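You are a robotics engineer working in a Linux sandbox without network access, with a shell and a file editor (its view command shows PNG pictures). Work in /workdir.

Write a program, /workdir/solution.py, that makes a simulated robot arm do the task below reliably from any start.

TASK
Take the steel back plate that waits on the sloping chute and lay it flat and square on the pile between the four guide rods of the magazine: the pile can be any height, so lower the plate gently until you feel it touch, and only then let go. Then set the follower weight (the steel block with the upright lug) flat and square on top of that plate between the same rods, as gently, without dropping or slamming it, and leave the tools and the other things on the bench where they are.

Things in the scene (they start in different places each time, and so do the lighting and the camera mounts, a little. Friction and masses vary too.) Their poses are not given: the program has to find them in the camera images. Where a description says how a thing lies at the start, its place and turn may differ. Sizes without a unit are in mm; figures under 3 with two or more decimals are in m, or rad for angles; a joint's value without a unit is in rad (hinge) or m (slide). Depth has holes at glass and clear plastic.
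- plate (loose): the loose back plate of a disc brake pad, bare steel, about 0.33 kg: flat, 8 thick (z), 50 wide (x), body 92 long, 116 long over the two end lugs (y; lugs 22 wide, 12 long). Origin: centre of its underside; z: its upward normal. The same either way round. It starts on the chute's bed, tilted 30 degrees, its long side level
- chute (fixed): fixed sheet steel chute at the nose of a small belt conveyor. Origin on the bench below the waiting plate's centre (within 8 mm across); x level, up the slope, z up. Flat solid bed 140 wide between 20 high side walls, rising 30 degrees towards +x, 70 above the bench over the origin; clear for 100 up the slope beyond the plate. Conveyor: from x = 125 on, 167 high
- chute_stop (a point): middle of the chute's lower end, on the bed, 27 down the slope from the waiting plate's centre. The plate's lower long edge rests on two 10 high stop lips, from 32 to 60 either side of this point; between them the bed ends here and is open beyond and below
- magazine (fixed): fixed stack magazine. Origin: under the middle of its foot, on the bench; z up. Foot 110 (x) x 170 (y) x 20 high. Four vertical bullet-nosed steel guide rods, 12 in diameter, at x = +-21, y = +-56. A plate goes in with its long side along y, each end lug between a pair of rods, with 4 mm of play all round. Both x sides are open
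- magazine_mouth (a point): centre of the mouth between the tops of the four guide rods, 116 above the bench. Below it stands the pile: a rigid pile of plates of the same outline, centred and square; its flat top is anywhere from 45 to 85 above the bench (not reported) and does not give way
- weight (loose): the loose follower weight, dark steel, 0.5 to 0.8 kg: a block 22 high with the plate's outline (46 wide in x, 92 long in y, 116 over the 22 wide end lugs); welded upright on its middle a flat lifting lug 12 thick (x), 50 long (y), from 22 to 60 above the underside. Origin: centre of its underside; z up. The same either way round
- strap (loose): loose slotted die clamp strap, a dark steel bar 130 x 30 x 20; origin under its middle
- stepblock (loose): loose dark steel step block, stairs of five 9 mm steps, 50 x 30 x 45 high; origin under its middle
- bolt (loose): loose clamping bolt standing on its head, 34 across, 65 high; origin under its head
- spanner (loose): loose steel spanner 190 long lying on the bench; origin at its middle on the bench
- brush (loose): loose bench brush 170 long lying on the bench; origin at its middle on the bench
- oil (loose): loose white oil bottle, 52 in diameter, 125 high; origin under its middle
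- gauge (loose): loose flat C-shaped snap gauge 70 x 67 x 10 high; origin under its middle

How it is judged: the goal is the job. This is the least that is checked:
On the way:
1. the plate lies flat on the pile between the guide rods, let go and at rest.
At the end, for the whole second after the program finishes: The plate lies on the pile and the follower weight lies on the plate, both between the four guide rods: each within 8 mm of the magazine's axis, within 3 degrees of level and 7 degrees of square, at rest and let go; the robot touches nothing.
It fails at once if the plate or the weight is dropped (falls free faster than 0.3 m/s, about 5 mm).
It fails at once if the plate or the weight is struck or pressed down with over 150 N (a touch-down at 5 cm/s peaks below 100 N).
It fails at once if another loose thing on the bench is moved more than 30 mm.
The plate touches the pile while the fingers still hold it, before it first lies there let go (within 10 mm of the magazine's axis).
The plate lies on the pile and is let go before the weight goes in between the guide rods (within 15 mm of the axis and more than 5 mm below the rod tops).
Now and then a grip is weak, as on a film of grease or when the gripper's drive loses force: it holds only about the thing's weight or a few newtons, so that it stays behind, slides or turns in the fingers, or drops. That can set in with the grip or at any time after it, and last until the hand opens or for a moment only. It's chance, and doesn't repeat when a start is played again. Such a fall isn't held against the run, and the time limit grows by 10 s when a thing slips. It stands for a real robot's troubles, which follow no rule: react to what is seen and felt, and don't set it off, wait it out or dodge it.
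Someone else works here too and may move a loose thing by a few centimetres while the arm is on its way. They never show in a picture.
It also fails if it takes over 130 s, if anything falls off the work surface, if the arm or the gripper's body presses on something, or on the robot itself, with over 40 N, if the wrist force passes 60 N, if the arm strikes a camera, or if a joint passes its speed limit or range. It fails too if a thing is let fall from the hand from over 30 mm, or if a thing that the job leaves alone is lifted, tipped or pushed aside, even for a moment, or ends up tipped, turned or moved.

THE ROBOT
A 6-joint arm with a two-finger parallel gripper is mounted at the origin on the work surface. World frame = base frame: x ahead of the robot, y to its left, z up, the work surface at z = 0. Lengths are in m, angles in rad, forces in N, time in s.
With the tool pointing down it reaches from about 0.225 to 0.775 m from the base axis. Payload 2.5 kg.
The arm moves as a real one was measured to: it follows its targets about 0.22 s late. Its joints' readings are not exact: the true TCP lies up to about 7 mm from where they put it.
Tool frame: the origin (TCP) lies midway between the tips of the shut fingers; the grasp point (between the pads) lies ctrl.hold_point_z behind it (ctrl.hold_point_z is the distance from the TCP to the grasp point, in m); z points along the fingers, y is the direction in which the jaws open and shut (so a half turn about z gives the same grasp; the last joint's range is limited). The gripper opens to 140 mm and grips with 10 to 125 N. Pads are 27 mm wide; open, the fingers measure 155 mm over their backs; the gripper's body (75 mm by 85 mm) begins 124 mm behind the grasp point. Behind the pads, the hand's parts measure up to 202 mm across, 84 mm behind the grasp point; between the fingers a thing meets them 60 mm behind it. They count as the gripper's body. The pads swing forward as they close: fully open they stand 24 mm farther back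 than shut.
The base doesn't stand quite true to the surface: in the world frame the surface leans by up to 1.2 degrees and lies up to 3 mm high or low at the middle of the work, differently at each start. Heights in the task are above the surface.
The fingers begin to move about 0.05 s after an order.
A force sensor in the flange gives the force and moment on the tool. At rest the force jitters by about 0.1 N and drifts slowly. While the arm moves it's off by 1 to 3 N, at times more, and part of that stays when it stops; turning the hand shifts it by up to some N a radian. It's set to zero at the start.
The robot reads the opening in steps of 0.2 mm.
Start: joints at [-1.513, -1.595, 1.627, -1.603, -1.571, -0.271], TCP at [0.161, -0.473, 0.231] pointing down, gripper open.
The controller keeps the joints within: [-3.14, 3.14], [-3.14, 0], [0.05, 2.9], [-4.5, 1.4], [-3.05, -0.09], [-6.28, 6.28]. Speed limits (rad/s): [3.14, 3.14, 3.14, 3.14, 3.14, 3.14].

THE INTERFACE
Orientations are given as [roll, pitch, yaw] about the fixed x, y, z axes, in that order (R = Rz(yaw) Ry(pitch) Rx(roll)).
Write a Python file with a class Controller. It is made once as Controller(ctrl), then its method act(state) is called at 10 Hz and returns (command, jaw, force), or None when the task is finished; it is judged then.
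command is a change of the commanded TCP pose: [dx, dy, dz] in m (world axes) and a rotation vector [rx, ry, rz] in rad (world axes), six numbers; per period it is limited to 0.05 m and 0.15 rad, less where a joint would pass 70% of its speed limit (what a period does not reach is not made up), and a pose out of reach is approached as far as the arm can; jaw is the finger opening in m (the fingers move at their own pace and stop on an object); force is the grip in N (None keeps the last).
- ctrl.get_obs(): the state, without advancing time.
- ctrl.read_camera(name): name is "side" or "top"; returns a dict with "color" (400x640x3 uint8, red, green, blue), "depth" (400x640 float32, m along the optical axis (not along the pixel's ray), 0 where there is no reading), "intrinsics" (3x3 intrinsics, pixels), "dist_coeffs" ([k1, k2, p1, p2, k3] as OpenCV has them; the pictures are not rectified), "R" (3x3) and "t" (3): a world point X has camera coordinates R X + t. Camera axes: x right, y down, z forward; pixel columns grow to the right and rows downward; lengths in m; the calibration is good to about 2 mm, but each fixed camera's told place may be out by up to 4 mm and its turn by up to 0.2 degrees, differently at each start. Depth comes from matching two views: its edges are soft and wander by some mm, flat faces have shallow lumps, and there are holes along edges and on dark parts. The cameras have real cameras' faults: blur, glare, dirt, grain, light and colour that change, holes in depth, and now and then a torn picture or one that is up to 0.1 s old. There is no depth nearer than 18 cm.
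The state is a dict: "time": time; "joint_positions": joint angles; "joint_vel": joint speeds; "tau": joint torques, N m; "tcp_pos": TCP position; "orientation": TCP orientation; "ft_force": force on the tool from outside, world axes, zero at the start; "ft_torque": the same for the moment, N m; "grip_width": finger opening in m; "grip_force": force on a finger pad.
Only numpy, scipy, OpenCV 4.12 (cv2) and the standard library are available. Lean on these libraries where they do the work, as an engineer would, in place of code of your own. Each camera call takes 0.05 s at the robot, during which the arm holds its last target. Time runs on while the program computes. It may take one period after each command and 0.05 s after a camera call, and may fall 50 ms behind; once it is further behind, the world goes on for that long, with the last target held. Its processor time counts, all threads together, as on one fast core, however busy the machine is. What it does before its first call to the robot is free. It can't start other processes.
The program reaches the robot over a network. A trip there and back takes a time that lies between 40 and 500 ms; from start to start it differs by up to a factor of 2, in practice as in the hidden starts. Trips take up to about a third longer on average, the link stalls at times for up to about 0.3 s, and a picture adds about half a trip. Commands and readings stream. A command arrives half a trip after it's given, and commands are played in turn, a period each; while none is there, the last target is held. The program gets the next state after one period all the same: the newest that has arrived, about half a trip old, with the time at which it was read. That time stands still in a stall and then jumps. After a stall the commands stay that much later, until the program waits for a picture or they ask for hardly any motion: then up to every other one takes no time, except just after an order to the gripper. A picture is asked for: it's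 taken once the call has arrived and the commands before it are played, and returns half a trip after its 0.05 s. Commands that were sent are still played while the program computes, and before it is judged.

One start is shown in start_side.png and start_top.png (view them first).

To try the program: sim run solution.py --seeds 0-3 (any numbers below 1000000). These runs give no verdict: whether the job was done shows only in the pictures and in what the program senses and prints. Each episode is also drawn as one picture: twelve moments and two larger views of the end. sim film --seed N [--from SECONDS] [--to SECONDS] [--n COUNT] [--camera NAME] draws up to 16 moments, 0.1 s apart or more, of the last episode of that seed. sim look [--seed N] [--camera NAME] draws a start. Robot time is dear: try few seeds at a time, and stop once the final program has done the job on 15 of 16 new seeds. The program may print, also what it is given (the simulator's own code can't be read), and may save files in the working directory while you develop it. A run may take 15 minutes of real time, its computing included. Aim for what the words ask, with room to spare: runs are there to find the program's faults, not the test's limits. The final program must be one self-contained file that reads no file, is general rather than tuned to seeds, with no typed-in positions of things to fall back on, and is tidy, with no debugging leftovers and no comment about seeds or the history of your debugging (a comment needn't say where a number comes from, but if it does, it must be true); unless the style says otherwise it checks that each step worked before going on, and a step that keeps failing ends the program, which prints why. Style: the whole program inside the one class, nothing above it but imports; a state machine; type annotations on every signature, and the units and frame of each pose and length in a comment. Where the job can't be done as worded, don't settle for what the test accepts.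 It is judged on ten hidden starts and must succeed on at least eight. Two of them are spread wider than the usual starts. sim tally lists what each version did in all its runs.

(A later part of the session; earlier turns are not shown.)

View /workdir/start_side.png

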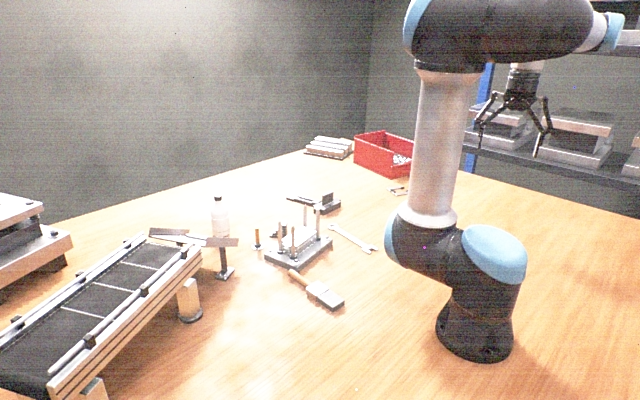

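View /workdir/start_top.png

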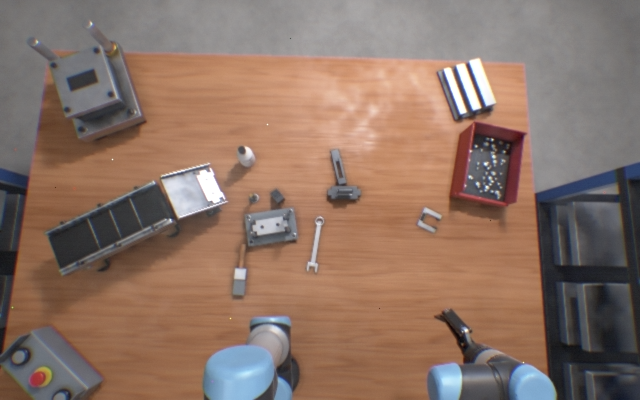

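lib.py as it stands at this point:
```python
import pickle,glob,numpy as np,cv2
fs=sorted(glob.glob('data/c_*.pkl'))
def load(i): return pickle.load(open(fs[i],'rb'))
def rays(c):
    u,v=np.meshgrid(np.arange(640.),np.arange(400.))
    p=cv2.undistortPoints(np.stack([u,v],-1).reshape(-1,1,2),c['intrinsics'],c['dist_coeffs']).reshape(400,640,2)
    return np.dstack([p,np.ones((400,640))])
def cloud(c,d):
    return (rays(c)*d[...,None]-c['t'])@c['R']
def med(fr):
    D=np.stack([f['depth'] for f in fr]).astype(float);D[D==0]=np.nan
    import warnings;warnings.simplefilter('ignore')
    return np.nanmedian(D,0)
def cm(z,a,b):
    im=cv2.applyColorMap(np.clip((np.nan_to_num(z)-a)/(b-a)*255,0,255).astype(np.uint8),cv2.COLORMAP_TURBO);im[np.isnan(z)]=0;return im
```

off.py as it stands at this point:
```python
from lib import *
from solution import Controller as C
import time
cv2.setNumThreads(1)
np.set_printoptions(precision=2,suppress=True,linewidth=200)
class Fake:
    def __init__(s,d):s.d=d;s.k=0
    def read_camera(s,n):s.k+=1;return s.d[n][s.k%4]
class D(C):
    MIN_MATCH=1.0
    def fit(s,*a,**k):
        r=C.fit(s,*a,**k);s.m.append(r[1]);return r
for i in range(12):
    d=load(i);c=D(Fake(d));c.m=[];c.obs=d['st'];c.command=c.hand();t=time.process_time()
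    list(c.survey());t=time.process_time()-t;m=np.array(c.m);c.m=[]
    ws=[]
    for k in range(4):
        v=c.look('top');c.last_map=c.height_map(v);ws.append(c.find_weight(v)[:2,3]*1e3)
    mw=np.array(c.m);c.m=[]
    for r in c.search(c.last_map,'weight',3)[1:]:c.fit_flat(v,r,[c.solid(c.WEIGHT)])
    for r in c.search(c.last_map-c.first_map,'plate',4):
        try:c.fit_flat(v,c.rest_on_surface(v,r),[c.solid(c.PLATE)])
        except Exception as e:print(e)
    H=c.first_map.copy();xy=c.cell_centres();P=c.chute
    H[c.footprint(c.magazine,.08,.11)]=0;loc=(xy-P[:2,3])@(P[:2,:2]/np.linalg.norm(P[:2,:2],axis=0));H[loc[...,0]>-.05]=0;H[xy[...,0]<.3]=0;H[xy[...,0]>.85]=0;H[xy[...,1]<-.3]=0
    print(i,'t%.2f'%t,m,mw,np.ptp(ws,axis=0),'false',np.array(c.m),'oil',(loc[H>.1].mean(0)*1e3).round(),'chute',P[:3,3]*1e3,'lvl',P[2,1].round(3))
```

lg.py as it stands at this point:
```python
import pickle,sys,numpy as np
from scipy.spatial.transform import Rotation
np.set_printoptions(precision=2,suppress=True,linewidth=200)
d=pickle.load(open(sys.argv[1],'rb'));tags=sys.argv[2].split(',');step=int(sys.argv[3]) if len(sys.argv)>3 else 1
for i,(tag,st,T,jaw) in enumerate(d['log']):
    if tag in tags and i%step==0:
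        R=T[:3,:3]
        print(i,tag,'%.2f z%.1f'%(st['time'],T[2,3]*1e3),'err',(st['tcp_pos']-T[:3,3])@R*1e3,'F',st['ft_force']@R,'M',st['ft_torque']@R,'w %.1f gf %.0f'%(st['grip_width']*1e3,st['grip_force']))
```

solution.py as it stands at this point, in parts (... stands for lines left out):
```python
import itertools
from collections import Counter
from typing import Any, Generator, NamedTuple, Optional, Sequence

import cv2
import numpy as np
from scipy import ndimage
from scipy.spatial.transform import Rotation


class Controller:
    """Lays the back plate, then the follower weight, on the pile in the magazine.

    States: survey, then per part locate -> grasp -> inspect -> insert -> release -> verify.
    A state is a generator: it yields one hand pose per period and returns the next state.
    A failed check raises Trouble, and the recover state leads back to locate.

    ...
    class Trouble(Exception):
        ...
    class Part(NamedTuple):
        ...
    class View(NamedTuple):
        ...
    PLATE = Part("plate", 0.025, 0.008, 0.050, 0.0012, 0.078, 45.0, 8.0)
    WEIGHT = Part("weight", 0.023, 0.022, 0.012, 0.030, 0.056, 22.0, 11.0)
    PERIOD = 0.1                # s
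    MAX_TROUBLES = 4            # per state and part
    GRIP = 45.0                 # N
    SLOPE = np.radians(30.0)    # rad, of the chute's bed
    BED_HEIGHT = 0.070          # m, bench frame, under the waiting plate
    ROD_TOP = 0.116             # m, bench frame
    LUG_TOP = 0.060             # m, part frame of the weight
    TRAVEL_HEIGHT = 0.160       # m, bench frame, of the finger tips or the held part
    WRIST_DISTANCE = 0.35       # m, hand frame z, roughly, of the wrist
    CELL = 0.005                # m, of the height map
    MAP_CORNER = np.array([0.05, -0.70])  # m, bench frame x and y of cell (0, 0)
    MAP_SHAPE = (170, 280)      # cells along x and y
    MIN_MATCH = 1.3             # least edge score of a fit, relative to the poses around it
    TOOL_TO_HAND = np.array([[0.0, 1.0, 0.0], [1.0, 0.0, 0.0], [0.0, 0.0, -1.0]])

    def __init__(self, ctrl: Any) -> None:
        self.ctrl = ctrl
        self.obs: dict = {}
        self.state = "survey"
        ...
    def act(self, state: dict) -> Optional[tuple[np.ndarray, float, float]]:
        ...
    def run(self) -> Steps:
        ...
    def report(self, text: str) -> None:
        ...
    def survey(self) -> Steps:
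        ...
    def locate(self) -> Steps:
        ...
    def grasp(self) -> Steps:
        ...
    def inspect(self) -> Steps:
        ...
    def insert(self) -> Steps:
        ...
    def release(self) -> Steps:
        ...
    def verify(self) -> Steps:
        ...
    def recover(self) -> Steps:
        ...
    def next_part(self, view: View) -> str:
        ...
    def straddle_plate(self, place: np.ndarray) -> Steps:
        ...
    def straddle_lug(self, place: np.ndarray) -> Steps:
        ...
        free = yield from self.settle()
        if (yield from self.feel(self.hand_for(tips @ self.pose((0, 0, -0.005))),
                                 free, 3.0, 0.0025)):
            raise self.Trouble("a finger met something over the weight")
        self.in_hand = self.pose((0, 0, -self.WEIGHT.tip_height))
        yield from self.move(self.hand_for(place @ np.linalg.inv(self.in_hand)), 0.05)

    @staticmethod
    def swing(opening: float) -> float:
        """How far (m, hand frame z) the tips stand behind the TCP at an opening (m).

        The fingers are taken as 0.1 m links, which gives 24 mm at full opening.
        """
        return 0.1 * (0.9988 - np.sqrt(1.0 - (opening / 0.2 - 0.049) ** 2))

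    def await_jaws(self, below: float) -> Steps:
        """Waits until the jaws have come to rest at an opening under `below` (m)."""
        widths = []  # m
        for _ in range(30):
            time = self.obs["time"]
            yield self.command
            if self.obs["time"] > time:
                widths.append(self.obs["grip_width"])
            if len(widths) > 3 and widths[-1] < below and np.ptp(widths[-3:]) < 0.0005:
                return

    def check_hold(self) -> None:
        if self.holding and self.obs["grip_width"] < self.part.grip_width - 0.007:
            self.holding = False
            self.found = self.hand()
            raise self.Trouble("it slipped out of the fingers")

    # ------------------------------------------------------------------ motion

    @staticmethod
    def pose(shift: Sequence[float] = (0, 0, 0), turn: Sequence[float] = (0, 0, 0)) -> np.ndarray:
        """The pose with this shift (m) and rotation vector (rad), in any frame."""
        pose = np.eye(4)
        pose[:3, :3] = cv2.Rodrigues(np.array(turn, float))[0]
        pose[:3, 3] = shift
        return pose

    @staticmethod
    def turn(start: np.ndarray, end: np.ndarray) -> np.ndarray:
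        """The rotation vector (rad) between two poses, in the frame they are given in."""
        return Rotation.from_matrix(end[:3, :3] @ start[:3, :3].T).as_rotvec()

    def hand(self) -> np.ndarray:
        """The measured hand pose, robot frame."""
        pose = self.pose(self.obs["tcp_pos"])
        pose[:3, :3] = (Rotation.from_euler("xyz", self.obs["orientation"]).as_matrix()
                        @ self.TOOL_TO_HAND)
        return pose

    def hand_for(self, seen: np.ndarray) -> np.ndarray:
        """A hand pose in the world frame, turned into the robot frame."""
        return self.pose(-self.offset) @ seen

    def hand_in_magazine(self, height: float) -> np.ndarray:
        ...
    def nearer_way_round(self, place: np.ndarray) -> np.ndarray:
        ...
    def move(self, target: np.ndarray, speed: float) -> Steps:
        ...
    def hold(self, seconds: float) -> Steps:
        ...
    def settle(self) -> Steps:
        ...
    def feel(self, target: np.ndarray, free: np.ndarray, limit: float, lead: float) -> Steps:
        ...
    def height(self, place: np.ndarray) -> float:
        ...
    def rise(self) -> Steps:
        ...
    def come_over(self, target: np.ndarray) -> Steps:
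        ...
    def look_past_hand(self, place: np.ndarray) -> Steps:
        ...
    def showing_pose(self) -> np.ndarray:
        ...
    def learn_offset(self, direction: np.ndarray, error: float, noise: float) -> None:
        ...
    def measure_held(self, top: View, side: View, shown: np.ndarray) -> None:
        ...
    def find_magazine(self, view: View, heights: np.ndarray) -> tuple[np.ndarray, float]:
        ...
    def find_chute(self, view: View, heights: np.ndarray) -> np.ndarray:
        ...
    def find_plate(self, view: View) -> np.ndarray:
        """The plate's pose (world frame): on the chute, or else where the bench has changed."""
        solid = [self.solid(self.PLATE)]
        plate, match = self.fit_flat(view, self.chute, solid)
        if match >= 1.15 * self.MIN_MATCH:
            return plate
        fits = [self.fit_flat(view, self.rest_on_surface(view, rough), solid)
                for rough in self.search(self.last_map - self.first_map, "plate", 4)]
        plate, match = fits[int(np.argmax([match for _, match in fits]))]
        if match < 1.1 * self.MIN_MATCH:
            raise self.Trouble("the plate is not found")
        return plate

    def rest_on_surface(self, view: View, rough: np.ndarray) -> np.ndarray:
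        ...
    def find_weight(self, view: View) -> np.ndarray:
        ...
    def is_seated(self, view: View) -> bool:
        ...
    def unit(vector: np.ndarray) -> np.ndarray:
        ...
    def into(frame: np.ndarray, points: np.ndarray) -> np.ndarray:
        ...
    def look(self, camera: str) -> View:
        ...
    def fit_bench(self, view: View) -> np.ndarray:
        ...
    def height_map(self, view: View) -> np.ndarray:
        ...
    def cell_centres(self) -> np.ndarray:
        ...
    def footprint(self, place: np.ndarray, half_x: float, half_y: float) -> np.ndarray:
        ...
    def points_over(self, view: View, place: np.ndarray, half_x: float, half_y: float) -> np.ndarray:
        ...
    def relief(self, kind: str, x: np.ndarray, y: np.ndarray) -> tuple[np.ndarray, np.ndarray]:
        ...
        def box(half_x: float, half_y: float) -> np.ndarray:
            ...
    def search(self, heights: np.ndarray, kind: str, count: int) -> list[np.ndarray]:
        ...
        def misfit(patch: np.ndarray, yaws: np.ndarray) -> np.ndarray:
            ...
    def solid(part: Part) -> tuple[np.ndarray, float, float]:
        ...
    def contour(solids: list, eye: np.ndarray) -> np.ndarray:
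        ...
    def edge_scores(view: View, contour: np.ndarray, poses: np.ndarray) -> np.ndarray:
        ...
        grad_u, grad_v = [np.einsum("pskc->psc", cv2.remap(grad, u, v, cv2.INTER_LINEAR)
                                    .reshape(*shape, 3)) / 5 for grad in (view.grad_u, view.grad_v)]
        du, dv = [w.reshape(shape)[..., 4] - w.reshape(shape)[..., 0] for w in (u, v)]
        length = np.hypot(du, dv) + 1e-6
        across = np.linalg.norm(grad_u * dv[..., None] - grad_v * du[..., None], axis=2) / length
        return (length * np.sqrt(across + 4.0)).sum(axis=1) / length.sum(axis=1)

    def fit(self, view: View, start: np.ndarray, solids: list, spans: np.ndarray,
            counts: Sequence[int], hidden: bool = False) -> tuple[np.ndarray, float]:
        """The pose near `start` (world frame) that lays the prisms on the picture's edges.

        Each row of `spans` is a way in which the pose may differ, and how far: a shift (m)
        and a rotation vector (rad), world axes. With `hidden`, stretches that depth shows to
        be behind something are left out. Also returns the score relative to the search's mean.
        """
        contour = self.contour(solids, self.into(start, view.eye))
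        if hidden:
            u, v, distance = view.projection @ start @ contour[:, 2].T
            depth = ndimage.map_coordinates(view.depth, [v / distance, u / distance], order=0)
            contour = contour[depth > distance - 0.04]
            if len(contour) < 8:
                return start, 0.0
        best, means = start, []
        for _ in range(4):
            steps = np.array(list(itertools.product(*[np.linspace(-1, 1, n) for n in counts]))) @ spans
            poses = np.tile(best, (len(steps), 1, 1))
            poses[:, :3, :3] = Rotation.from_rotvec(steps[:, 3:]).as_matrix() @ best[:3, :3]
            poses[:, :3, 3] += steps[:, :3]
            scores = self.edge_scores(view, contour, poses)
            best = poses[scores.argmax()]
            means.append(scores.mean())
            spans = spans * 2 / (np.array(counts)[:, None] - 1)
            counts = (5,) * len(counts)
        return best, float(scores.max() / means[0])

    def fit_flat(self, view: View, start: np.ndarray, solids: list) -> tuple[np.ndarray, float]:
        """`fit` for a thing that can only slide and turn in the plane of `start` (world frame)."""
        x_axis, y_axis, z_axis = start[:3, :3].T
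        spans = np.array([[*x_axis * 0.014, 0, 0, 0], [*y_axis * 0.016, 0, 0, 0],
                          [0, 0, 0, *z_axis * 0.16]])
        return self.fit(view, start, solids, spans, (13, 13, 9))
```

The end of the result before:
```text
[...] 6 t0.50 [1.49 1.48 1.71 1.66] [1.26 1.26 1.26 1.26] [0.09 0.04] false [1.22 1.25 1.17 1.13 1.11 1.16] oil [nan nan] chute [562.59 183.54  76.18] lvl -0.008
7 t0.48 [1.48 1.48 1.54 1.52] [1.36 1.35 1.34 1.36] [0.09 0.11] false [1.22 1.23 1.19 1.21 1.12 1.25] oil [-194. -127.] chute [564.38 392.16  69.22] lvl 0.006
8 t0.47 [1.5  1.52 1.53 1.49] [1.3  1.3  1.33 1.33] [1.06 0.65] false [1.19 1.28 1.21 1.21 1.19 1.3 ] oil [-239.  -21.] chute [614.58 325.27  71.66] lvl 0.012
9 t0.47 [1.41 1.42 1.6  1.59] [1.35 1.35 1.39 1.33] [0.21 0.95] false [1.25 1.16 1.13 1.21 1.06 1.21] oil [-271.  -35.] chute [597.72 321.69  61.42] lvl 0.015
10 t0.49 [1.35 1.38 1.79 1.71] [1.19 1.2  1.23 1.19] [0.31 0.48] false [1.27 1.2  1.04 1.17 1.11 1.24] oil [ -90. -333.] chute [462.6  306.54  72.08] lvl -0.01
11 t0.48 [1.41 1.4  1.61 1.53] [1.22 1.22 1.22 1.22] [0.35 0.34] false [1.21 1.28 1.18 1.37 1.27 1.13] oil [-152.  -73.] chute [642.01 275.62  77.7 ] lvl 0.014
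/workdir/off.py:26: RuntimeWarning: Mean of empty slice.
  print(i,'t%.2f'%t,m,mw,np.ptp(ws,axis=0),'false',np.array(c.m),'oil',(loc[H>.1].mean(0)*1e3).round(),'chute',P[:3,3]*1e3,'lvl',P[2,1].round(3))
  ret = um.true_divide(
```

```bash
cd /workdir; python3 - <<'E'
s=open('solution.py').read()
a=s.index('    @staticmethod\n    def edge_scores');b=s.index('    def fit(self')
s=s[:a]+'''    @staticmethod
    def edge_strengths(view: View, contour: np.ndarray, poses: np.ndarray,
                       aside: float = 0.0) -> tuple[np.ndarray, np.ndarray]:
        """The colour change across each stretch, and the stretch's share of the contour.

        One row for each pose (world frame); read `aside` pixels beside the contour.
        """
        pixels = np.float32(view.projection @ poses) @ np.float32(contour.reshape(-1, 4).T)
        shape = (len(poses), len(contour), 5)
        u, v = [(pixels[:, axis] / pixels[:, 2]).reshape(shape) for axis in (0, 1)]
        du, dv = u[..., 4:] - u[..., :1], v[..., 4:] - v[..., :1]
        length = np.hypot(du, dv) + 1e-6
        normal_u, normal_v = dv / length, -du / length
        places = [w.reshape(len(poses), -1) for w in (u + aside * normal_u, v + aside * normal_v)]
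        grad_u, grad_v = [np.einsum("pskc->psc", cv2.remap(grad, *places, cv2.INTER_LINEAR)
                                    .reshape(*shape, 3)) / 5 for grad in (view.grad_u, view.grad_v)]
        return (np.linalg.norm(grad_u * normal_u + grad_v * normal_v, axis=2),
                (length / length.sum(axis=1, keepdims=True))[..., 0])

'''+s[b:]
s=s.replace('''Also returns the score relative to the search's mean.''','''Also returns the share of the contour on an edge.''')
s=s.replace("best, means = start, []","best = start")
s=s.replace('''            scores = self.edge_scores(view, contour, poses)
            best = poses[scores.argmax()]
            means.append(scores.mean())
''','''            strength, share = self.edge_strengths(view, contour, poses)
            best = poses[np.argmax((share * np.sqrt(strength + 4.0)).sum(axis=1))]
''')
s=s.replace('''        return best, float(scores.max() / means[0])
''','''        (on, share), (inside, _), (outside, _) = [
            self.edge_strengths(view, contour, best[None], aside) for aside in (0.0, -2.5, 2.5)]
        return best, float(share[on > np.maximum(inside, outside) + 5.0].sum())
''')
s=s.replace("MIN_MATCH = 1.3             # least edge score of a fit, relative to the poses around it","MIN_MATCH = 0.5             # least share of a fitted contour that lies on an edge")
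s=s.replace("1.15 * self.MIN_MATCH","0.7").replace("1.1 * self.MIN_MATCH","0.7")
open('solution.py','w').write(s)
E
sed -i 's/MIN_MATCH=1.0/MIN_MATCH=0/' off.py;OMP_NUM_THREADS=1 python3 off.py 2>/dev/null
```

```text
0 t0.64 [0.92 0.92 0.93 0.93] [0.78 0.78 0.78 0.82] [0.04 0.16] false [0.22 0.22 0.36 0.39 0.23 0.14] oil [-213.  -72.] chute [581.64 300.91  74.12] lvl 0.016
1 t0.45 [0.86 0.86 0.93 0.93] [0.64 0.64 0.64 0.64] [0.09 0.21] false [0.5  0.5  0.41 0.18 0.52 0.35] oil [-136. -127.] chute [579.3  218.15  80.31] lvl -0.002
2 t0.46 [0.89 0.89 0.86 0.86] [0.74 0.74 0.74 0.74] [0.41 0.28] false [0.43 0.32 0.27 0.   0.19 0.4 ] oil [-128. -137.] chute [556.42 352.05  66.49] lvl 0.013
3 t0.43 [0.76 0.76 0.93 0.93] [0.85 0.82 0.78 0.82] [0.   0.29] false [0.43 0.21 0.2  0.35 0.37 0.05] oil [-186. -304.] chute [445.09 266.51  70.06] lvl -0.019
4 t0.49 [0.88 0.88 0.76 0.76] [0.9 0.9 0.9 0.9] [0.3  0.23] false [0.4  0.25 0.4  0.39 0.33 0.35] oil [-117.  -38.] chute [649.99 230.51  73.45] lvl -0.002
5 t0.48 [0.79 0.79 0.83 0.83] [0.82 0.89 0.85 0.89] [0.13 0.65] false [0.58 0.29 0.16 0.49 0.45 0.18] oil [ -84. -181.] chute [562.05 230.27  77.93] lvl -0.007
6 t0.48 [0.9 0.9 1.  1. ] [0.64 0.67 0.64 0.64] [0.09 0.04] false [0.58 0.43 0.57 0.34 0.26 0.34] oil [nan nan] chute [562.59 183.54  76.18] lvl -0.008
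7 t0.47 [0.87 0.87 0.8  0.8 ] [0.85 0.85 0.85 0.89] [0.09 0.11] false [0.4  0.22 0.44 0.28 0.28 0.29] oil [-194. -127.] chute [564.38 392.16  69.22] lvl 0.006
8 t0.47 [0.99 1.   0.86 0.86] [0.85 0.82 0.89 0.93] [1.06 0.65] false [0.29 0.57 0.41 0.52 0.35 0.41] oil [-239.  -21.] chute [614.58 325.27  71.66] lvl 0.012
9 t0.49 [0.9  0.92 0.86 0.86] [0.75 0.75 0.75 0.75] [0.21 0.95] false [0.36 0.36 0.3  0.21 0.18 0.11] oil [-271.  -35.] chute [597.72 321.69  61.42] lvl 0.015
10 t0.43 [0.78 0.82 1.   1.  ] [0.6  0.63 0.6  0.6 ] [0.31 0.48] false [0.43 0.29 0.46 0.31 0.39 0.33] oil [ -90. -333.] chute [462.6  306.54  72.08] lvl -0.01
11 t0.45 [0.9  0.9  0.93 0.86] [0.6  0.64 0.53 0.53] [0.35 0.34] false [0.18 0.25 0.51 0.5  0.35 0.33] oil [-152.  -73.] chute [642.01 275.62  77.7 ] lvl 0.014
```

```bash
cd /workdir; cat > off2.py <<'E'
from lib import *
from solution import Controller as C
np.set_printoptions(precision=2,suppress=True,linewidth=200)
class Fake:
    def __init__(s,d):s.d=d;s.k=0
    def read_camera(s,n):s.k+=1;return s.d[n][s.k%4]
class D(C):
    MIN_MATCH=0;A=0
    def edge_strengths(s,v,c,p,aside=0.):return C.edge_strengths(v,c,p,aside+s.A)
for i in range(12):
    d=load(i);c=D(Fake(d));c.obs=d['st'];c.command=c.hand()
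    list(c.survey());v=c.look('top');c.last_map=c.height_map(v);W=c.find_weight(v)
    out=[]
    for T,p in((W,c.WEIGHT),(c.chute,c.PLATE)):
        r=[]
        for c.A in np.arange(-1.2,1.3,.3):
            X,m=c.fit_flat(v,T,[c.solid(p)]);s_,sh=c.edge_strengths(v,c.contour([c.solid(p)],c.into(X,v.eye)),X[None])
            r.append([(sh*np.sqrt(s_+4)).sum(),c.A,m,*(c.into(T,X[:3,3])[:2]*1e3)])
        out.append(np.array(max(r)))
    print(i,*out)
E
OMP_NUM_THREADS=1 python3 off2.py
```

```text
Traceback (most recent call last):
  File "/workdir/off2.py", line 17, in <module>
    X,m=c.fit_flat(v,T,[c.solid(p)]);s_,sh=c.edge_strengths(v,c.contour([c.solid(p)],c.into(X,v.eye)),X[None])
        ~~~~~~~~~~^^^^^^^^^^^^^^^^^^
  File "/workdir/solution.py", line 786, in fit_flat
    return self.fit(view, start, solids, spans, (13, 13, 9))
           ~~~~~~~~^^^^^^^^^^^^^^^^^^^^^^^^^^^^^^^^^^^^^^^^^
  File "/workdir/solution.py", line 773, in fit
    strength, share = self.edge_strengths(view, contour, poses)
                      ~~~~~~~~~~~~~~~~~~~^^^^^^^^^^^^^^^^^^^^^^
  File "/workdir/off2.py", line 9, in edge_strengths
    def edge_strengths(s,v,c,p,aside=0.):return C.edge_strengths(v,c,p,aside+s.A)
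                                                ~~~~~~~~~~~~~~~~^^^^^^^^^^^^^^^^^
  File "/workdir/solution.py", line 747, in edge_strengths
    grad_u, grad_v = [np.einsum("pskc->psc", cv2.remap(grad, *places, cv2.INTER_LINEAR)
                                             ~~~~~~~~~^^^^^^^^^^^^^^^^^^^^^^^^^^^^^^^^^
cv2.error: OpenCV(4.12.0) /io/opencv/modules/imgproc/src/imgwarp.cpp:1821: error: (-215:Assertion failed) ((map1.type() == CV_32FC2 || map1.type() == CV_16SC2) && map2.empty()) || (map1.type() == CV_32FC1 && map2.type() == CV_32FC1) in function 'remap'
```

```bash
cd /workdir; sed -i 's/aside+s.A/float(aside+s.A)/' off2.py; OMP_NUM_THREADS=1 python3 off2.py
```

```text
0 [ 5.43 -0.3   0.78 -0.    0.33] [ 8.18  0.3   0.93  0.29 -0.33]
1 [ 5.75 -0.9   0.5  -3.5  -0.67] [ 6.45  0.3   0.86  0.29 -0.33]
2 [ 5.71 -0.3   0.74  0.    0.  ] [ 7.63  0.3   0.8   0.29 -1.  ]
3 [6.05 0.   0.85 0.   0.  ] [8.44 0.   0.93 0.   0.  ]
4 [7.21 0.   0.9  0.   0.  ] [6.33 0.   0.76 0.   0.  ]
5 [6.77 0.   0.82 0.   0.  ] [ 8.89 -0.3   0.79 -0.29  0.33]
6 [ 5.73 -0.3   0.57 -0.29 -0.67] [ 8.83  0.    1.   -0.29  0.  ]
7 [ 5.76  0.3   0.82 -0.58  0.33] [7.57 0.3  0.8  0.29 0.  ]
8 [5.88 0.   0.85 0.   0.  ] [7.62 0.   0.8  0.29 0.33]
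9 [ 7.02  0.    0.75 -0.    0.33] [8.4  0.   0.86 0.   0.33]
10 [4.97 0.   0.6  0.   0.  ] [ 8.21  0.    0.93  0.   -0.33]
11 [5.6 0.  0.6 0.  0. ] [ 7.58  0.3   0.93  0.29 -0.  ]
```

```bash
cd /workdir; python3 - <<'E'
s=open('solution.py').read()
a=s.index('    @staticmethod\n    def contour');b=s.index('    def fit_flat(self')
s=s[:a]+'''    @staticmethod
    def contour(solids: list, eye: np.ndarray) -> np.ndarray:
        """The prisms' contour seen from `eye` (m), as homogeneous points (m), in their own frame.

        The axes are rim, stretch, point, coordinate. A side that faces the camera mirrors the
        bench more or less, so either its top or its bottom rim may be the edge that shows.
        """
        stretches = []
        for outline, bottom, top in solids:
            for a, b in zip(outline, np.roll(outline, -1, axis=0)):
                facing = np.dot((b[1] - a[1], a[0] - b[0]), eye[:2] - a) > 0
                count = 4 * int(np.ceil(np.linalg.norm(b - a) / 0.025))
                xy = a + (np.arange(count)[:, None] + 0.5) / count * (b - a)
                stretches.append([np.c_[xy, np.full(count, z), np.ones(count)].reshape(-1, 4, 4)
                                  for z in (top, bottom if facing else top)])
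        return np.concatenate(stretches, axis=1)

    @staticmethod
    def edge_strengths(view: View, contour: np.ndarray, poses: np.ndarray,
                       aside: float = 0.0) -> tuple[np.ndarray, np.ndarray]:
        """The colour change across the contour, read `aside` pixels beside it.

        It is given by pose (world frame), rim and stretch, with each stretch's share of the
        contour's length by pose.
        """
        pixels = np.float32(view.projection @ poses) @ np.float32(contour.reshape(-1, 4).T)
        shape = (len(poses), *contour.shape[:3])
        u, v = [(pixels[:, axis] / pixels[:, 2]).reshape(shape) for axis in (0, 1)]
        du, dv = u[..., -1:] - u[..., :1], v[..., -1:] - v[..., :1]
        length = np.hypot(du, dv) + 1e-6
        normal_u, normal_v = dv / length, -du / length
        places = [w.reshape(len(poses), -1) for w in (u + aside * normal_u, v + aside * normal_v)]
        grad_u, grad_v = [np.einsum("prskc->prsc", cv2.remap(grad, *places, cv2.INTER_LINEAR)
                                    .reshape(*shape, 3)) for grad in (view.grad_u, view.grad_v)]
        strength = np.linalg.norm(grad_u * normal_u + grad_v * normal_v, axis=3) / shape[3]
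        return strength, length[:, 0, :, 0] / length[:, 0].sum(axis=1)

    def fit(self, view: View, start: np.ndarray, solids: list, spans: np.ndarray,
            counts: Sequence[int], hidden: bool = False) -> tuple[np.ndarray, float]:
        """The pose near `start` (world frame) that lays the prisms on the picture's edges.

        Each row of `spans` is a way in which the pose may differ, and how far: a shift (m)
        and a rotation vector (rad), world axes. With `hidden`, stretches that depth shows to
        be behind something are left out. Also returns the share of the contour on an edge.
        """
        contour = self.contour(solids, self.into(start, view.eye))
        if hidden:
            u, v, distance = view.projection @ start @ contour[0].mean(axis=1).T
            depth = ndimage.map_coordinates(view.depth, [v / distance, u / distance], order=0)
            contour = contour[:, depth > distance - 0.04]
            if contour.shape[1] < 8:
                return start, 0.0
        best = start
        for _ in range(4):
            steps = np.array(list(itertools.product(*[np.linspace(-1, 1, n) for n in counts]))) @ spans
            poses = np.tile(best, (len(steps), 1, 1))
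            poses[:, :3, :3] = Rotation.from_rotvec(steps[:, 3:]).as_matrix() @ best[:3, :3]
            poses[:, :3, 3] += steps[:, :3]
            strength, share = self.edge_strengths(view, contour, poses)
            rims = np.sqrt(strength + 4.0)
            best = poses[np.argmax((share * (2 * rims.max(axis=1) + rims.min(axis=1))).sum(axis=1))]
            spans = spans * 2 / (np.array(counts)[:, None] - 1)
            counts = (5,) * len(counts)
        (on, share), (inside, _), (outside, _) = [
            self.edge_strengths(view, contour, best[None], aside) for aside in (0.0, -2.5, 2.5)]
        return best, float(share[(on > np.maximum(inside, outside) + 5.0).any(axis=1)].sum())

'''+s[b:]
open('solution.py','w').write(s)
E
OMP_NUM_THREADS=1 python3 off.py 2>/dev/null
cat > mkdev.py <<'E'
import sys
s=open('solution.py').read().replace('class Controller:','class Base:')
s+='''

import pickle
class Controller(Base):
    def __init__(s,ctrl):
        class P:
            def read_camera(_,n):
                r=ctrl.read_camera(n);s.shots.append((s.obs['time'],s.state,s.part.name,n,r,s.command));return r
        s.shots=[];s.log=[];s.fits=[];s.prev=None;s.notes=[]
        Base.__init__(s,P())
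    def look(s,n):
        v=Base.look(s,n);s.ids=getattr(s,'ids',{});s.ids[id(v.depth)]=len(s.shots)-1;return v
    def fit(s,view,start,solids,spans,counts,hidden=False):
        r=Base.fit(s,view,start,solids,spans,counts,hidden);s.fits.append((s.ids[id(view.depth)],start.copy(),solids,r[0].copy(),r[1]));return r
    def learn_offset(s,d,e,n):
        Base.learn_offset(s,d,e,n);s.notes.append('%.1f learn %s %.1f -> %s'%(s.obs['time'],d.round(2),e*1e3,(s.offset*1e3).round(1)))
    def measure_held(s,*a):
        Base.measure_held(s,*a);s.notes.append('%.1f held %s tilt %.1f side %s m %s'%(s.obs['time'],(s.in_hand[:3,3]*1e3).round(1),np.degrees(s.in_hand[2,1]),(s.side_shift*1e3).round(1),[round(f[4],2) for f in s.fits[-3:]]))
    def act(s,st):
        r=Base.act(s,st);s.log.append((s.state+s.part.name[0],st,s.command,s.jaw))
        if s.state!=s.prev:s.notes.append('%.1f %s'%(st['time'],s.state));s.prev=s.state
        if r is None or (st['time']>128 and len(s.log)%10==0):
            n='data/r_%d_%d.pkl'%(s.magazine[0,3]*200,-s.magazine[1,3]*200)
            pickle.dump(dict(log=s.log,shots=s.shots,fits=s.fits,M=s.magazine,pile=s.pile,bench=s.bench,chute=s.chute,notes=s.notes),open(n,'wb'))
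            print(n,'pile %.1f'%(s.pile*1e3),' | '.join(x for x in s.notes if 'held' in x))
        return r
'''
if len(sys.argv)>1:s+=open(sys.argv[1]).read()
open('dev.py','w').write(s)
E
python3 mkdev.py; sim run dev.py --seeds 0-3
```

```text
0 t0.63 [0.89 0.89 0.93 0.93] [0.82 0.89 0.82 0.82] [0.04 0.84] false [0.39 0.32 0.34 0.53 0.33 0.25] oil [-213.  -73.] chute [580.65 301.61  74.14] lvl 0.016
1 t0.51 [0.86 0.86 0.93 0.93] [0.64 0.64 0.64 0.64] [0.08 0.2 ] false [0.5  0.5  0.44 0.74 0.53 0.56] oil [-137. -127.] chute [578.81 218.81  80.32] lvl -0.002
2 t0.48 [0.92 0.92 0.86 0.86] [0.74 0.74 0.74 0.74] [0.33 0.35] false [0.5  0.32 0.35 0.   0.57 0.33] oil [-129. -137.] chute [556.32 352.55  66.49] lvl 0.01
3 t0.47 [0.87 0.87 0.93 0.93] [0.85 0.78 0.85 0.89] [0.33 0.33] false [0.43 0.22 0.35 0.33 0.43 0.39] oil [-187. -304.] chute [445.03 266.76  70.06] lvl -0.019
4 t0.48 [0.88 0.88 0.76 0.76] [0.9  0.9  0.86 0.9 ] [0.09 0.21] false [0.5  0.36 0.41 0.32 0.46 0.32] oil [-118.  -38.] chute [649.83 231.23  73.61] lvl -0.002
5 t0.46 [0.79 0.82 0.83 0.86] [0.85 0.89 0.89 0.89] [0.06 0.33] false [0.47 0.43 0.36 0.43 0.48 0.38] oil [ -83. -182.] chute [561.73 230.79  78.08] lvl -0.001
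6 t0.48 [0.9 0.9 1.  1. ] [0.71 0.71 0.71 0.71] [0.1  0.33] false [0.57 0.43 0.65 0.34 0.37 0.41] oil [nan nan] chute [562.66 184.04  76.19] lvl -0.008
7 t0.47 [0.9 0.9 0.8 0.8] [0.89 0.89 0.89 0.89] [0.29 0.33] false [0.39 0.28 0.39 0.35 0.25 0.37] oil [-197. -124.] chute [564.12 393.58  69.36] lvl 0.011
8 t0.50 [0.99 1.   0.86 0.86] [0.89 0.82 1.   0.93] [0.83 0.52] false [0.43 0.57 0.4  0.54 0.35 0.56] oil [-239.  -20.] chute [614.03 325.52  71.52] lvl 0.01
9 t0.45 [0.91 0.92 0.86 0.86] [0.75 0.75 0.75 0.78] [0.25 0.54] false [0.47 0.43 0.56 0.26 0.18 0.19] oil [-272.  -35.] chute [596.61 321.55  61.44] lvl 0.015
10 t0.48 [0.83 0.86 1.   1.  ] [0.67 0.64 0.6  0.53] [0.52 0.5 ] false [0.43 0.35 0.68 0.6  0.5  0.33] oil [ -89. -333.] chute [462.69 306.77  72.08] lvl -0.008
11 t0.47 [0.92 0.92 0.93 0.93] [0.46 0.49 0.53 0.53] [0.21 0.2 ] false [0.43 0.46 0.55 0.71 0.46 0.36] oil [-152.  -74.] chute [641.28 276.05  77.86] lvl 0.014
seed 0: ran (73.38 s, 0.42 s of it while the program computed)
  peaks (forces smoothed over 0.04 s; joint_speed as a share of its limit): {'wrist_N': 22.51, 'joint_speed': 0.45}
  printed:
      71.6 s  done weight: the plate and the weight lie on the pile
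    data/r_102_22.pkl pile 79.8 22.9 held [ 0.  -1.8  0.7] tilt 0.0 side [ -1.4  -2.3 -15. ] m [0.77, 0.84, 0.83] | 58.2 held [  0.    2.3 -25.5] tilt 3.9 side [ -1.4  -2.3 -15. ] m [0.92, 0.96, 0.79]
seed 1: ran (57.93 s, 0.38 s of it while the program computed)
  peaks (forces smoothed over 0.04 s; joint_speed as a share of its limit): {'wrist_N': 30.05, 'joint_speed': 0.42}
  printed:
      14.9 s  grasp plate: the jaws shut to 42 mm
      28.6 s  grasp plate: the jaws shut to 41 mm
      42.4 s  grasp plate: the jaws shut to 41 mm
      56.2 s  grasp plate: the jaws shut to 41 mm
      56.2 s  grasp plate: giving up, this step keeps failing: the jaws shut to 41 mm
    data/r_116_11.pkl pile 51.1 
seed 2: ran (67.59 s, 0.38 s of it while the program computed)
  peaks (forces smoothed over 0.04 s; joint_speed as a share of its limit): {'wrist_N': 31.59, 'joint_speed': 0.44}
  printed:
      65.9 s  done weight: the plate and the weight lie on the pile
    data/r_112_6.pkl pile 82.9 21.0 held [ 0.  -6.6  0.7] tilt -24.3 side [1.6 1.7 2.7] m [0.86, 0.78, 0.68] | 48.7 held [  0.   -1.5 -37.7] tilt -3.6 side [1.6 1.7 2.7] m [0.96, 0.68, 1.0]
seed 3: ran (69.94 s, 0.38 s of it while the program computed)
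  peaks (forces smoothed over 0.04 s; joint_speed as a share of its limit): {'wrist_N': 32.69, 'joint_speed': 0.49}
  printed:
      68.2 s  done weight: the plate and the weight lie on the pile
    data/r_138_23.pkl pile 56.6 21.8 held [0.  1.3 0.7] tilt 3.9 side [ 5.5  3.6 -8.4] m [1.0, 0.94, 1.0] | 55.1 held [  0.    0.5 -26.6] tilt 3.6 side [ 5.5  3.6 -8.4] m [0.96, 0.82, 0.91]
seed 0 drawn, picture: /workdir/pics/film_18_0.png
seed 1 drawn, picture: /workdir/pics/film_18_1.png
seed 2 drawn, picture: /workdir/pics/film_18_2.png
seed 3 drawn, picture: /workdir/pics/film_18_3.png
4 run
```

```bash
cd /workdir; cat > vf.py <<'E'
import pickle,sys,numpy as np,cv2
from solution import Controller as C
def tile(d,f,r=34,z=4.5):
    k,start,solids,T,m=f;t,state,part,cam,c,cmd=d['shots'][k]
    K=c['intrinsics'];col=cv2.undistort(c['color'],K,c['dist_coeffs']);P=K@np.c_[c['R'],c['t']];eye=-c['R'].T@c['t']
    q=P@T[:,3];q0=np.round(q[:2]/q[2])
    im=cv2.resize(cv2.getRectSubPix(col,(2*r+2,2*r+2),tuple(q0+.5))[:,:,::-1],None,fx=z,fy=z,interpolation=cv2.INTER_CUBIC)
    for ri,rim in enumerate(C.contour(solids,C.into(T,eye))):
        q=P@T@rim.reshape(-1,4).T;q=((q[:2]/q[2]).T-q0+r+.5)*z-.5
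        for p in q[::2]:cv2.circle(im,tuple(np.round(p).astype(int)),1,(0,255,0),-1)
    cv2.putText(im,'%.0f %s %s %.2f'%(t,state,cam,m),(2,14),0,.5,(255,255,0),2);return im
rows=[]
for fn in sys.argv[2:]:
    d=pickle.load(open('data/r_%s.pkl'%fn,'rb'));print(fn,'\n  '.join(d['notes']))
    last={}
    for i,f in enumerate(d['fits']):
        if d['shots'][f[0]][1] in sys.argv[1].split(','):last[f[0] if d['shots'][f[0]][1]=='inspect' else -i]=f
    rows+=[tile(d,f) for f in last.values()]
rows+=[rows[0]*0]*(-len(rows)%6)
cv2.imwrite('v.png',np.vstack([np.hstack(rows[i:i+6]) for i in range(0,len(rows),6)]))
E
python3 vf.py inspect 102_22 112_6 138_23; python3 lg.py data/r_116_11.pkl graspp | head -110 | tail -45
```

View /workdir/v.png

View /workdir/pics/film_18_2.png

```text
102_22 0.0 survey
  1.9 locate
  5.5 grasp
  14.2 learn [ 0.12 -0.5   0.86] 0.5 -> [ 0.1 -0.2  0.4]
  17.4 inspect
  22.9 learn [0.99 0.13 0.  ] 1.8 -> [1.8 0.  0.4]
  22.9 learn [-1.11  0.76  0.01] -0.0 -> [1.8 0.  0.3]
  22.9 held [ 0.  -1.8  0.7] tilt 0.0 side [ -1.4  -2.3 -15. ] m [0.77, 0.84, 0.83]
  22.9 insert
  37.3 learn [ 0.   -0.01  1.  ] -1.2 -> [ 1.9 -0.5 -0.7]
  37.3 release
  38.8 verify
  40.5 locate
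  43.1 grasp
  54.3 inspect
  58.2 learn [0.79 0.11 0.6 ] 0.4 -> [ 2.2 -0.4 -0.5]
  58.2 learn [-1.04  0.54  0.01] 5.6 -> [0.8 2.4 0.7]
  58.2 held [  0.    2.3 -25.5] tilt 3.9 side [ -1.4  -2.3 -15. ] m [0.92, 0.96, 0.79]
  58.2 insert
  68.9 learn [ 0.   -0.01  1.  ] -6.7 -> [ 4.2  5.1 -4.9]
  68.9 release
  70.0 verify
  71.6 done
112_6 0.0 survey
  1.7 locate
  5.2 grasp
  13.1 learn [-0.01 -0.51  0.86] -0.2 -> [ 0.   0.1 -0.2]
  16.0 inspect
  21.0 learn [ 0.96 -0.28  0.  ] 6.1 -> [ 5.9 -1.2 -0.8]
  21.0 learn [-0.73  0.98  0.01] -3.9 -> [ 5.1 -4.3 -2.3]
  21.0 held [ 0.  -6.6  0.7] tilt -24.3 side [1.6 1.7 2.7] m [0.86, 0.78, 0.68]
  21.0 insert
  30.5 learn [-0.01 -0.01  1.  ] -9.8 -> [  3.7  -8.9 -11.1]
  30.5 release
  31.8 verify
  33.5 locate
  35.2 grasp
  45.8 inspect
  48.7 learn [ 0.74 -0.22  0.63] -0.9 -> [  3.   -8.7 -11.7]
  48.7 learn [ 0.03 -0.01  0.  ] -1.5 -> [  3.   -8.7 -11.7]
  48.7 held [  0.   -1.5 -37.7] tilt -3.6 side [1.6 1.7 2.7] m [0.96, 0.68, 1.0]
  48.7 insert
  63.3 learn [-0.01 -0.01  1.  ] 5.7 -> [-0.5 -7.7 -6.9]
  63.3 release
  64.3 verify
  65.9 done
138_23 0.0 survey
  1.8 locate
  5.5 grasp
  13.6 learn [ 0.09 -0.49  0.87] 0.2 -> [ 0.  -0.1  0.1]
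  16.6 inspect
  21.8 learn [ 0.98 -0.21  0.  ] -2.0 -> [-1.9  0.2  0.4]
  21.8 learn [-0.77  0.77 -0.01] -3.6 -> [-2.5 -2.8 -0.9]
  21.8 held [0.  1.3 0.7] tilt 3.9 side [ 5.5  3.6 -8.4] m [1.0, 0.94, 1.0]
  21.8 insert
  34.8 learn [-0.02 -0.    1.  ] -3.2 -> [-2.9 -4.7 -3.8]
  34.8 release
  36.4 verify
  38.1 locate
  40.8 grasp
  51.3 inspect
  55.1 learn [ 0.79 -0.17  0.58] 2.6 -> [-1.  -5.  -2.3]
  55.1 learn [-0.79  0.92 -0.01] 6.5 -> [-1.1 -0.8 -1.1]
  55.1 held [  0.    0.5 -26.6] tilt 3.6 side [ 5.5  3.6 -8.4] m [0.96, 0.82, 0.91]
  55.1 insert
  65.3 learn [-0.02 -0.    1.  ] -8.9 -> [ 4.3  1.2 -8.5]
  65.3 release
  66.5 verify
  68.2 done
109 graspp 13.12 z75.4 err [-0.07 -0.1  -2.86] F [ 1.37 10.03  8.37] M [1.27 0.56 0.2 ] w 78.0 gf 5
110 graspp 13.22 z76.9 err [ 0.01 -0.1  -4.62] F [ 0.25 11.6  11.18] M [1.7  0.57 0.27] w 78.0 gf 6
111 graspp 13.32 z77.5 err [ 0.07 -0.09 -5.39] F [-0.22 12.63 14.07] M [2.16 0.56 0.34] w 78.0 gf 8
112 graspp 13.43 z78.9 err [-2.98 -0.1  -5.43] F [-0.54 13.96 16.62] M [2.67 0.5  0.41] w 78.0 gf 9
113 graspp 13.53 z80.2 err [-6.1   0.09 -5.34] F [-0.85 17.61 18.13] M [3.98 0.54 0.58] w 78.0 gf 10
114 graspp 13.62 z80.2 err [-6.24  0.76 -4.95] F [-1.45 23.85 17.77] M [6.08 0.79 0.84] w 78.0 gf 9
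115 graspp 13.72 z80.2 err [-6.29  0.44 -4.07] F [0.06 9.89 1.62] M [1.09 1.03 0.19] w 78.0 gf 2
116 graspp 13.82 z80.2 err [-6.12  0.08 -2.89] F [ 1.29  5.58 -2.62] M [-0.18  0.76  0.04] w 78.0 gf 0
117 graspp 13.93 z80.2 err [-6.01  0.05 -1.56] F [ 1.92  6.52 -2.36] M [-0.19  0.74  0.04] w 78.0 gf 0
118 graspp 14.03 z80.2 err [-5.14  0.03 -0.71] F [ 1.58  6.42 -1.98] M [-0.16  0.73  0.04] w 78.0 gf 0
119 graspp 14.12 z80.2 err [-3.22  0.01 -0.29] F [ 2.25  6.26 -1.98] M [-0.18  0.72  0.03] w 74.0 gf 0
120 graspp 14.22 z80.2 err [-1.5  -0.01 -0.11] F [ 2.41  6.19 -1.66] M [-0.18  0.7   0.04] w 67.0 gf 0
121 graspp 14.32 z80.2 err [-1.11 -0.04  0.15] F [-4.89  9.4  13.69] M [0.86 3.61 0.  ] w 60.2 gf 9
122 graspp 14.43 z80.2 err [-1.19 -0.51  1.01] F [-8.62  9.17 22.4 ] M [ 1.07  5.05 -0.04] w 53.2 gf 13
123 graspp 14.53 z80.2 err [-1.08 -1.09  1.82] F [ 1.4   5.46 26.31] M [-0.44  1.61  0.63] w 46.9 gf 32
124 graspp 14.62 z80.2 err [ 0.26 -1.84  2.68] F [ 7.15  4.94 26.71] M [0.04 0.69 0.98] w 42.7 gf 41
125 graspp 14.72 z80.2 err [ 0.52 -1.94  2.89] F [ 6.27  4.44 24.39] M [-0.25  0.92  1.01] w 42.0 gf 39
126 graspp 14.82 z80.2 err [ 0.52 -1.93  2.89] F [ 6.07  4.43 24.61] M [-0.26  0.94  1.01] w 42.0 gf 39
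156 graspp 18.52 z179.7 err [0.17 1.64 1.3 ] F [4.72 7.77 0.91] M [ 1.1  -0.07 -0.09] w 78.0 gf 0
157 graspp 18.62 z179.0 err [0.58 7.64 5.52] F [4.57 7.61 0.01] M [ 1.1  -0.07 -0.12] w 78.0 gf 0
158 graspp 18.72 z177.8 err [ 1.5  16.9  10.78] F [ 4.26  7.7  -0.46] M [ 1.09 -0.05 -0.16] w 78.0 gf 0
159 graspp 18.82 z176.4 err [ 2.98 29.1  15.67] F [ 3.99  7.88 -1.25] M [ 1.07 -0.04 -0.23] w 78.0 gf 0
160 graspp 18.92 z174.8 err [ 4.86 43.54 18.98] F [ 3.63  7.82 -1.95] M [ 1.06 -0.04 -0.28] w 78.0 gf 0
161 graspp 19.02 z173.2 err [ 6.85 59.18 19.84] F [ 3.41  8.   -2.96] M [ 1.08 -0.05 -0.36] w 78.0 gf 0
162 graspp 19.12 z171.6 err [ 8.5  73.84 17.93] F [ 3.21  8.67 -3.86] M [ 1.1  -0.08 -0.43] w 78.0 gf 0
163 graspp 19.22 z170.2 err [ 9.43 84.67 13.8 ] F [ 3.05  8.38 -4.07] M [ 1.1  -0.07 -0.47] w 78.0 gf 0
164 graspp 19.32 z169.1 err [ 9.45 89.48  8.91] F [ 2.58  7.97 -4.33] M [ 0.98 -0.03 -0.49] w 78.0 gf 0
165 graspp 19.42 z168.3 err [ 8.84 87.73  4.93] F [ 2.95  8.1  -4.62] M [ 0.91  0.04 -0.46] w 78.0 gf 0
166 graspp 19.52 z168.0 err [ 7.87 78.67  3.05] F [ 3.07  7.65 -4.54] M [ 0.78  0.14 -0.4 ] w 78.0 gf 0
167 graspp 19.62 z165.0 err [ 8.18 65.26  4.99] F [ 3.12  8.13 -3.55] M [ 0.63  0.27 -0.33] w 78.0 gf 0
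168 graspp 19.72 z157.2 err [10.83 51.2  11.24] F [ 2.83  7.58 -3.07] M [ 0.46  0.41 -0.24] w 78.0 gf 0
169 graspp 19.82 z146.1 err [15.08 37.44 20.39] F [ 1.65  5.7  -2.17] M [ 0.28  0.55 -0.17] w 78.0 gf 0
170 graspp 19.92 z133.3 err [20.17 24.97 30.99] F [ 2.06  6.02 -1.84] M [ 0.12  0.68 -0.1 ] w 78.0 gf 0
171 graspp 20.02 z120.6 err [25.43 14.77 41.56] F [ 1.81  5.67 -2.64] M [-0.02  0.78 -0.04] w 78.0 gf 0
172 graspp 20.12 z109.5 err [30.14  7.77 50.7 ] F [ 2.36  5.26 -2.27] M [-0.08  0.85 -0.  ] w 78.0 gf 0
173 graspp 20.22 z101.6 err [33.26  3.99 56.46] F [ 2.62  5.82 -1.86] M [-0.07  0.85  0.03] w 78.0 gf 0
174 graspp 20.32 z98.6 err [33.04  2.25 56.15] F [ 2.04  5.77 -1.9 ] M [-0.04  0.84  0.03] w 78.0 gf 0
175 graspp 20.42 z97.7 err [29.7   1.43 51.54] F [ 2.22  5.17 -2.05] M [-0.02  0.84  0.02] w 78.0 gf 0
176 graspp 20.52 z95.2 err [24.88  0.89 46.28] F [ 2.92  5.63 -1.02] M [-0.01  0.84  0.02] w 78.0 gf 0
177 graspp 20.62 z91.8 err [19.13  0.55 40.46] F [ 1.55  6.6  -1.9 ] M [-0.01  0.85  0.02] w 78.0 gf 0
178 graspp 20.72 z88.2 err [13.21  0.32 34.66] F [ 2.11  5.76 -1.35] M [-0.01  0.86  0.03] w 78.0 gf 0
179 graspp 20.82 z84.8 err [ 7.88  0.19 29.48] F [ 1.6   5.91 -2.24] M [-0.02  0.88  0.03] w 78.0 gf 0
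180 graspp 20.92 z82.3 err [ 3.95  0.14 25.6 ] F [ 1.63  6.48 -2.41] M [-0.02  0.89  0.03] w 78.0 gf 0
181 graspp 21.02 z81.4 err [ 1.76  0.08 22.57] F [ 1.98  5.54 -1.56] M [-0.01  0.89  0.02] w 78.0 gf 0
182 graspp 21.12 z81.4 err [ 0.71  0.01 19.67] F [ 1.94  5.84 -1.7 ] M [-0.01  0.88  0.03] w 78.0 gf 0
Traceback (most recent call last):
  File "/workdir/lg.py", line 8, in <module>
    print(i,tag,'%.2f z%.1f'%(st['time'],T[2,3]*1e3),'err',(st['tcp_pos']-T[:3,3])@R*1e3,'F',st['ft_force']@R,'M',st['ft_torque']@R,'w %.1f gf %.0f'%(st['grip_width']*1e3,st['grip_force']))
    ~~~~~^^^^^^^^^^^^^^^^^^^^^^^^^^^^^^^^^^^^^^^^^^^^^^^^^^^^^^^^^^^^^^^^^^^^^^^^^^^^^^^^^^^^^^^^^^^^^^^^^^^^^^^^^^^^^^^^^^^^^^^^^^^^^^^^^^^^^^^^^^^^^^^^^^^^^^^^^^^^^^^^^^^^^^^^^^^^^^^^^^^^
BrokenPipeError: [Errno 32] Broken pipe
```

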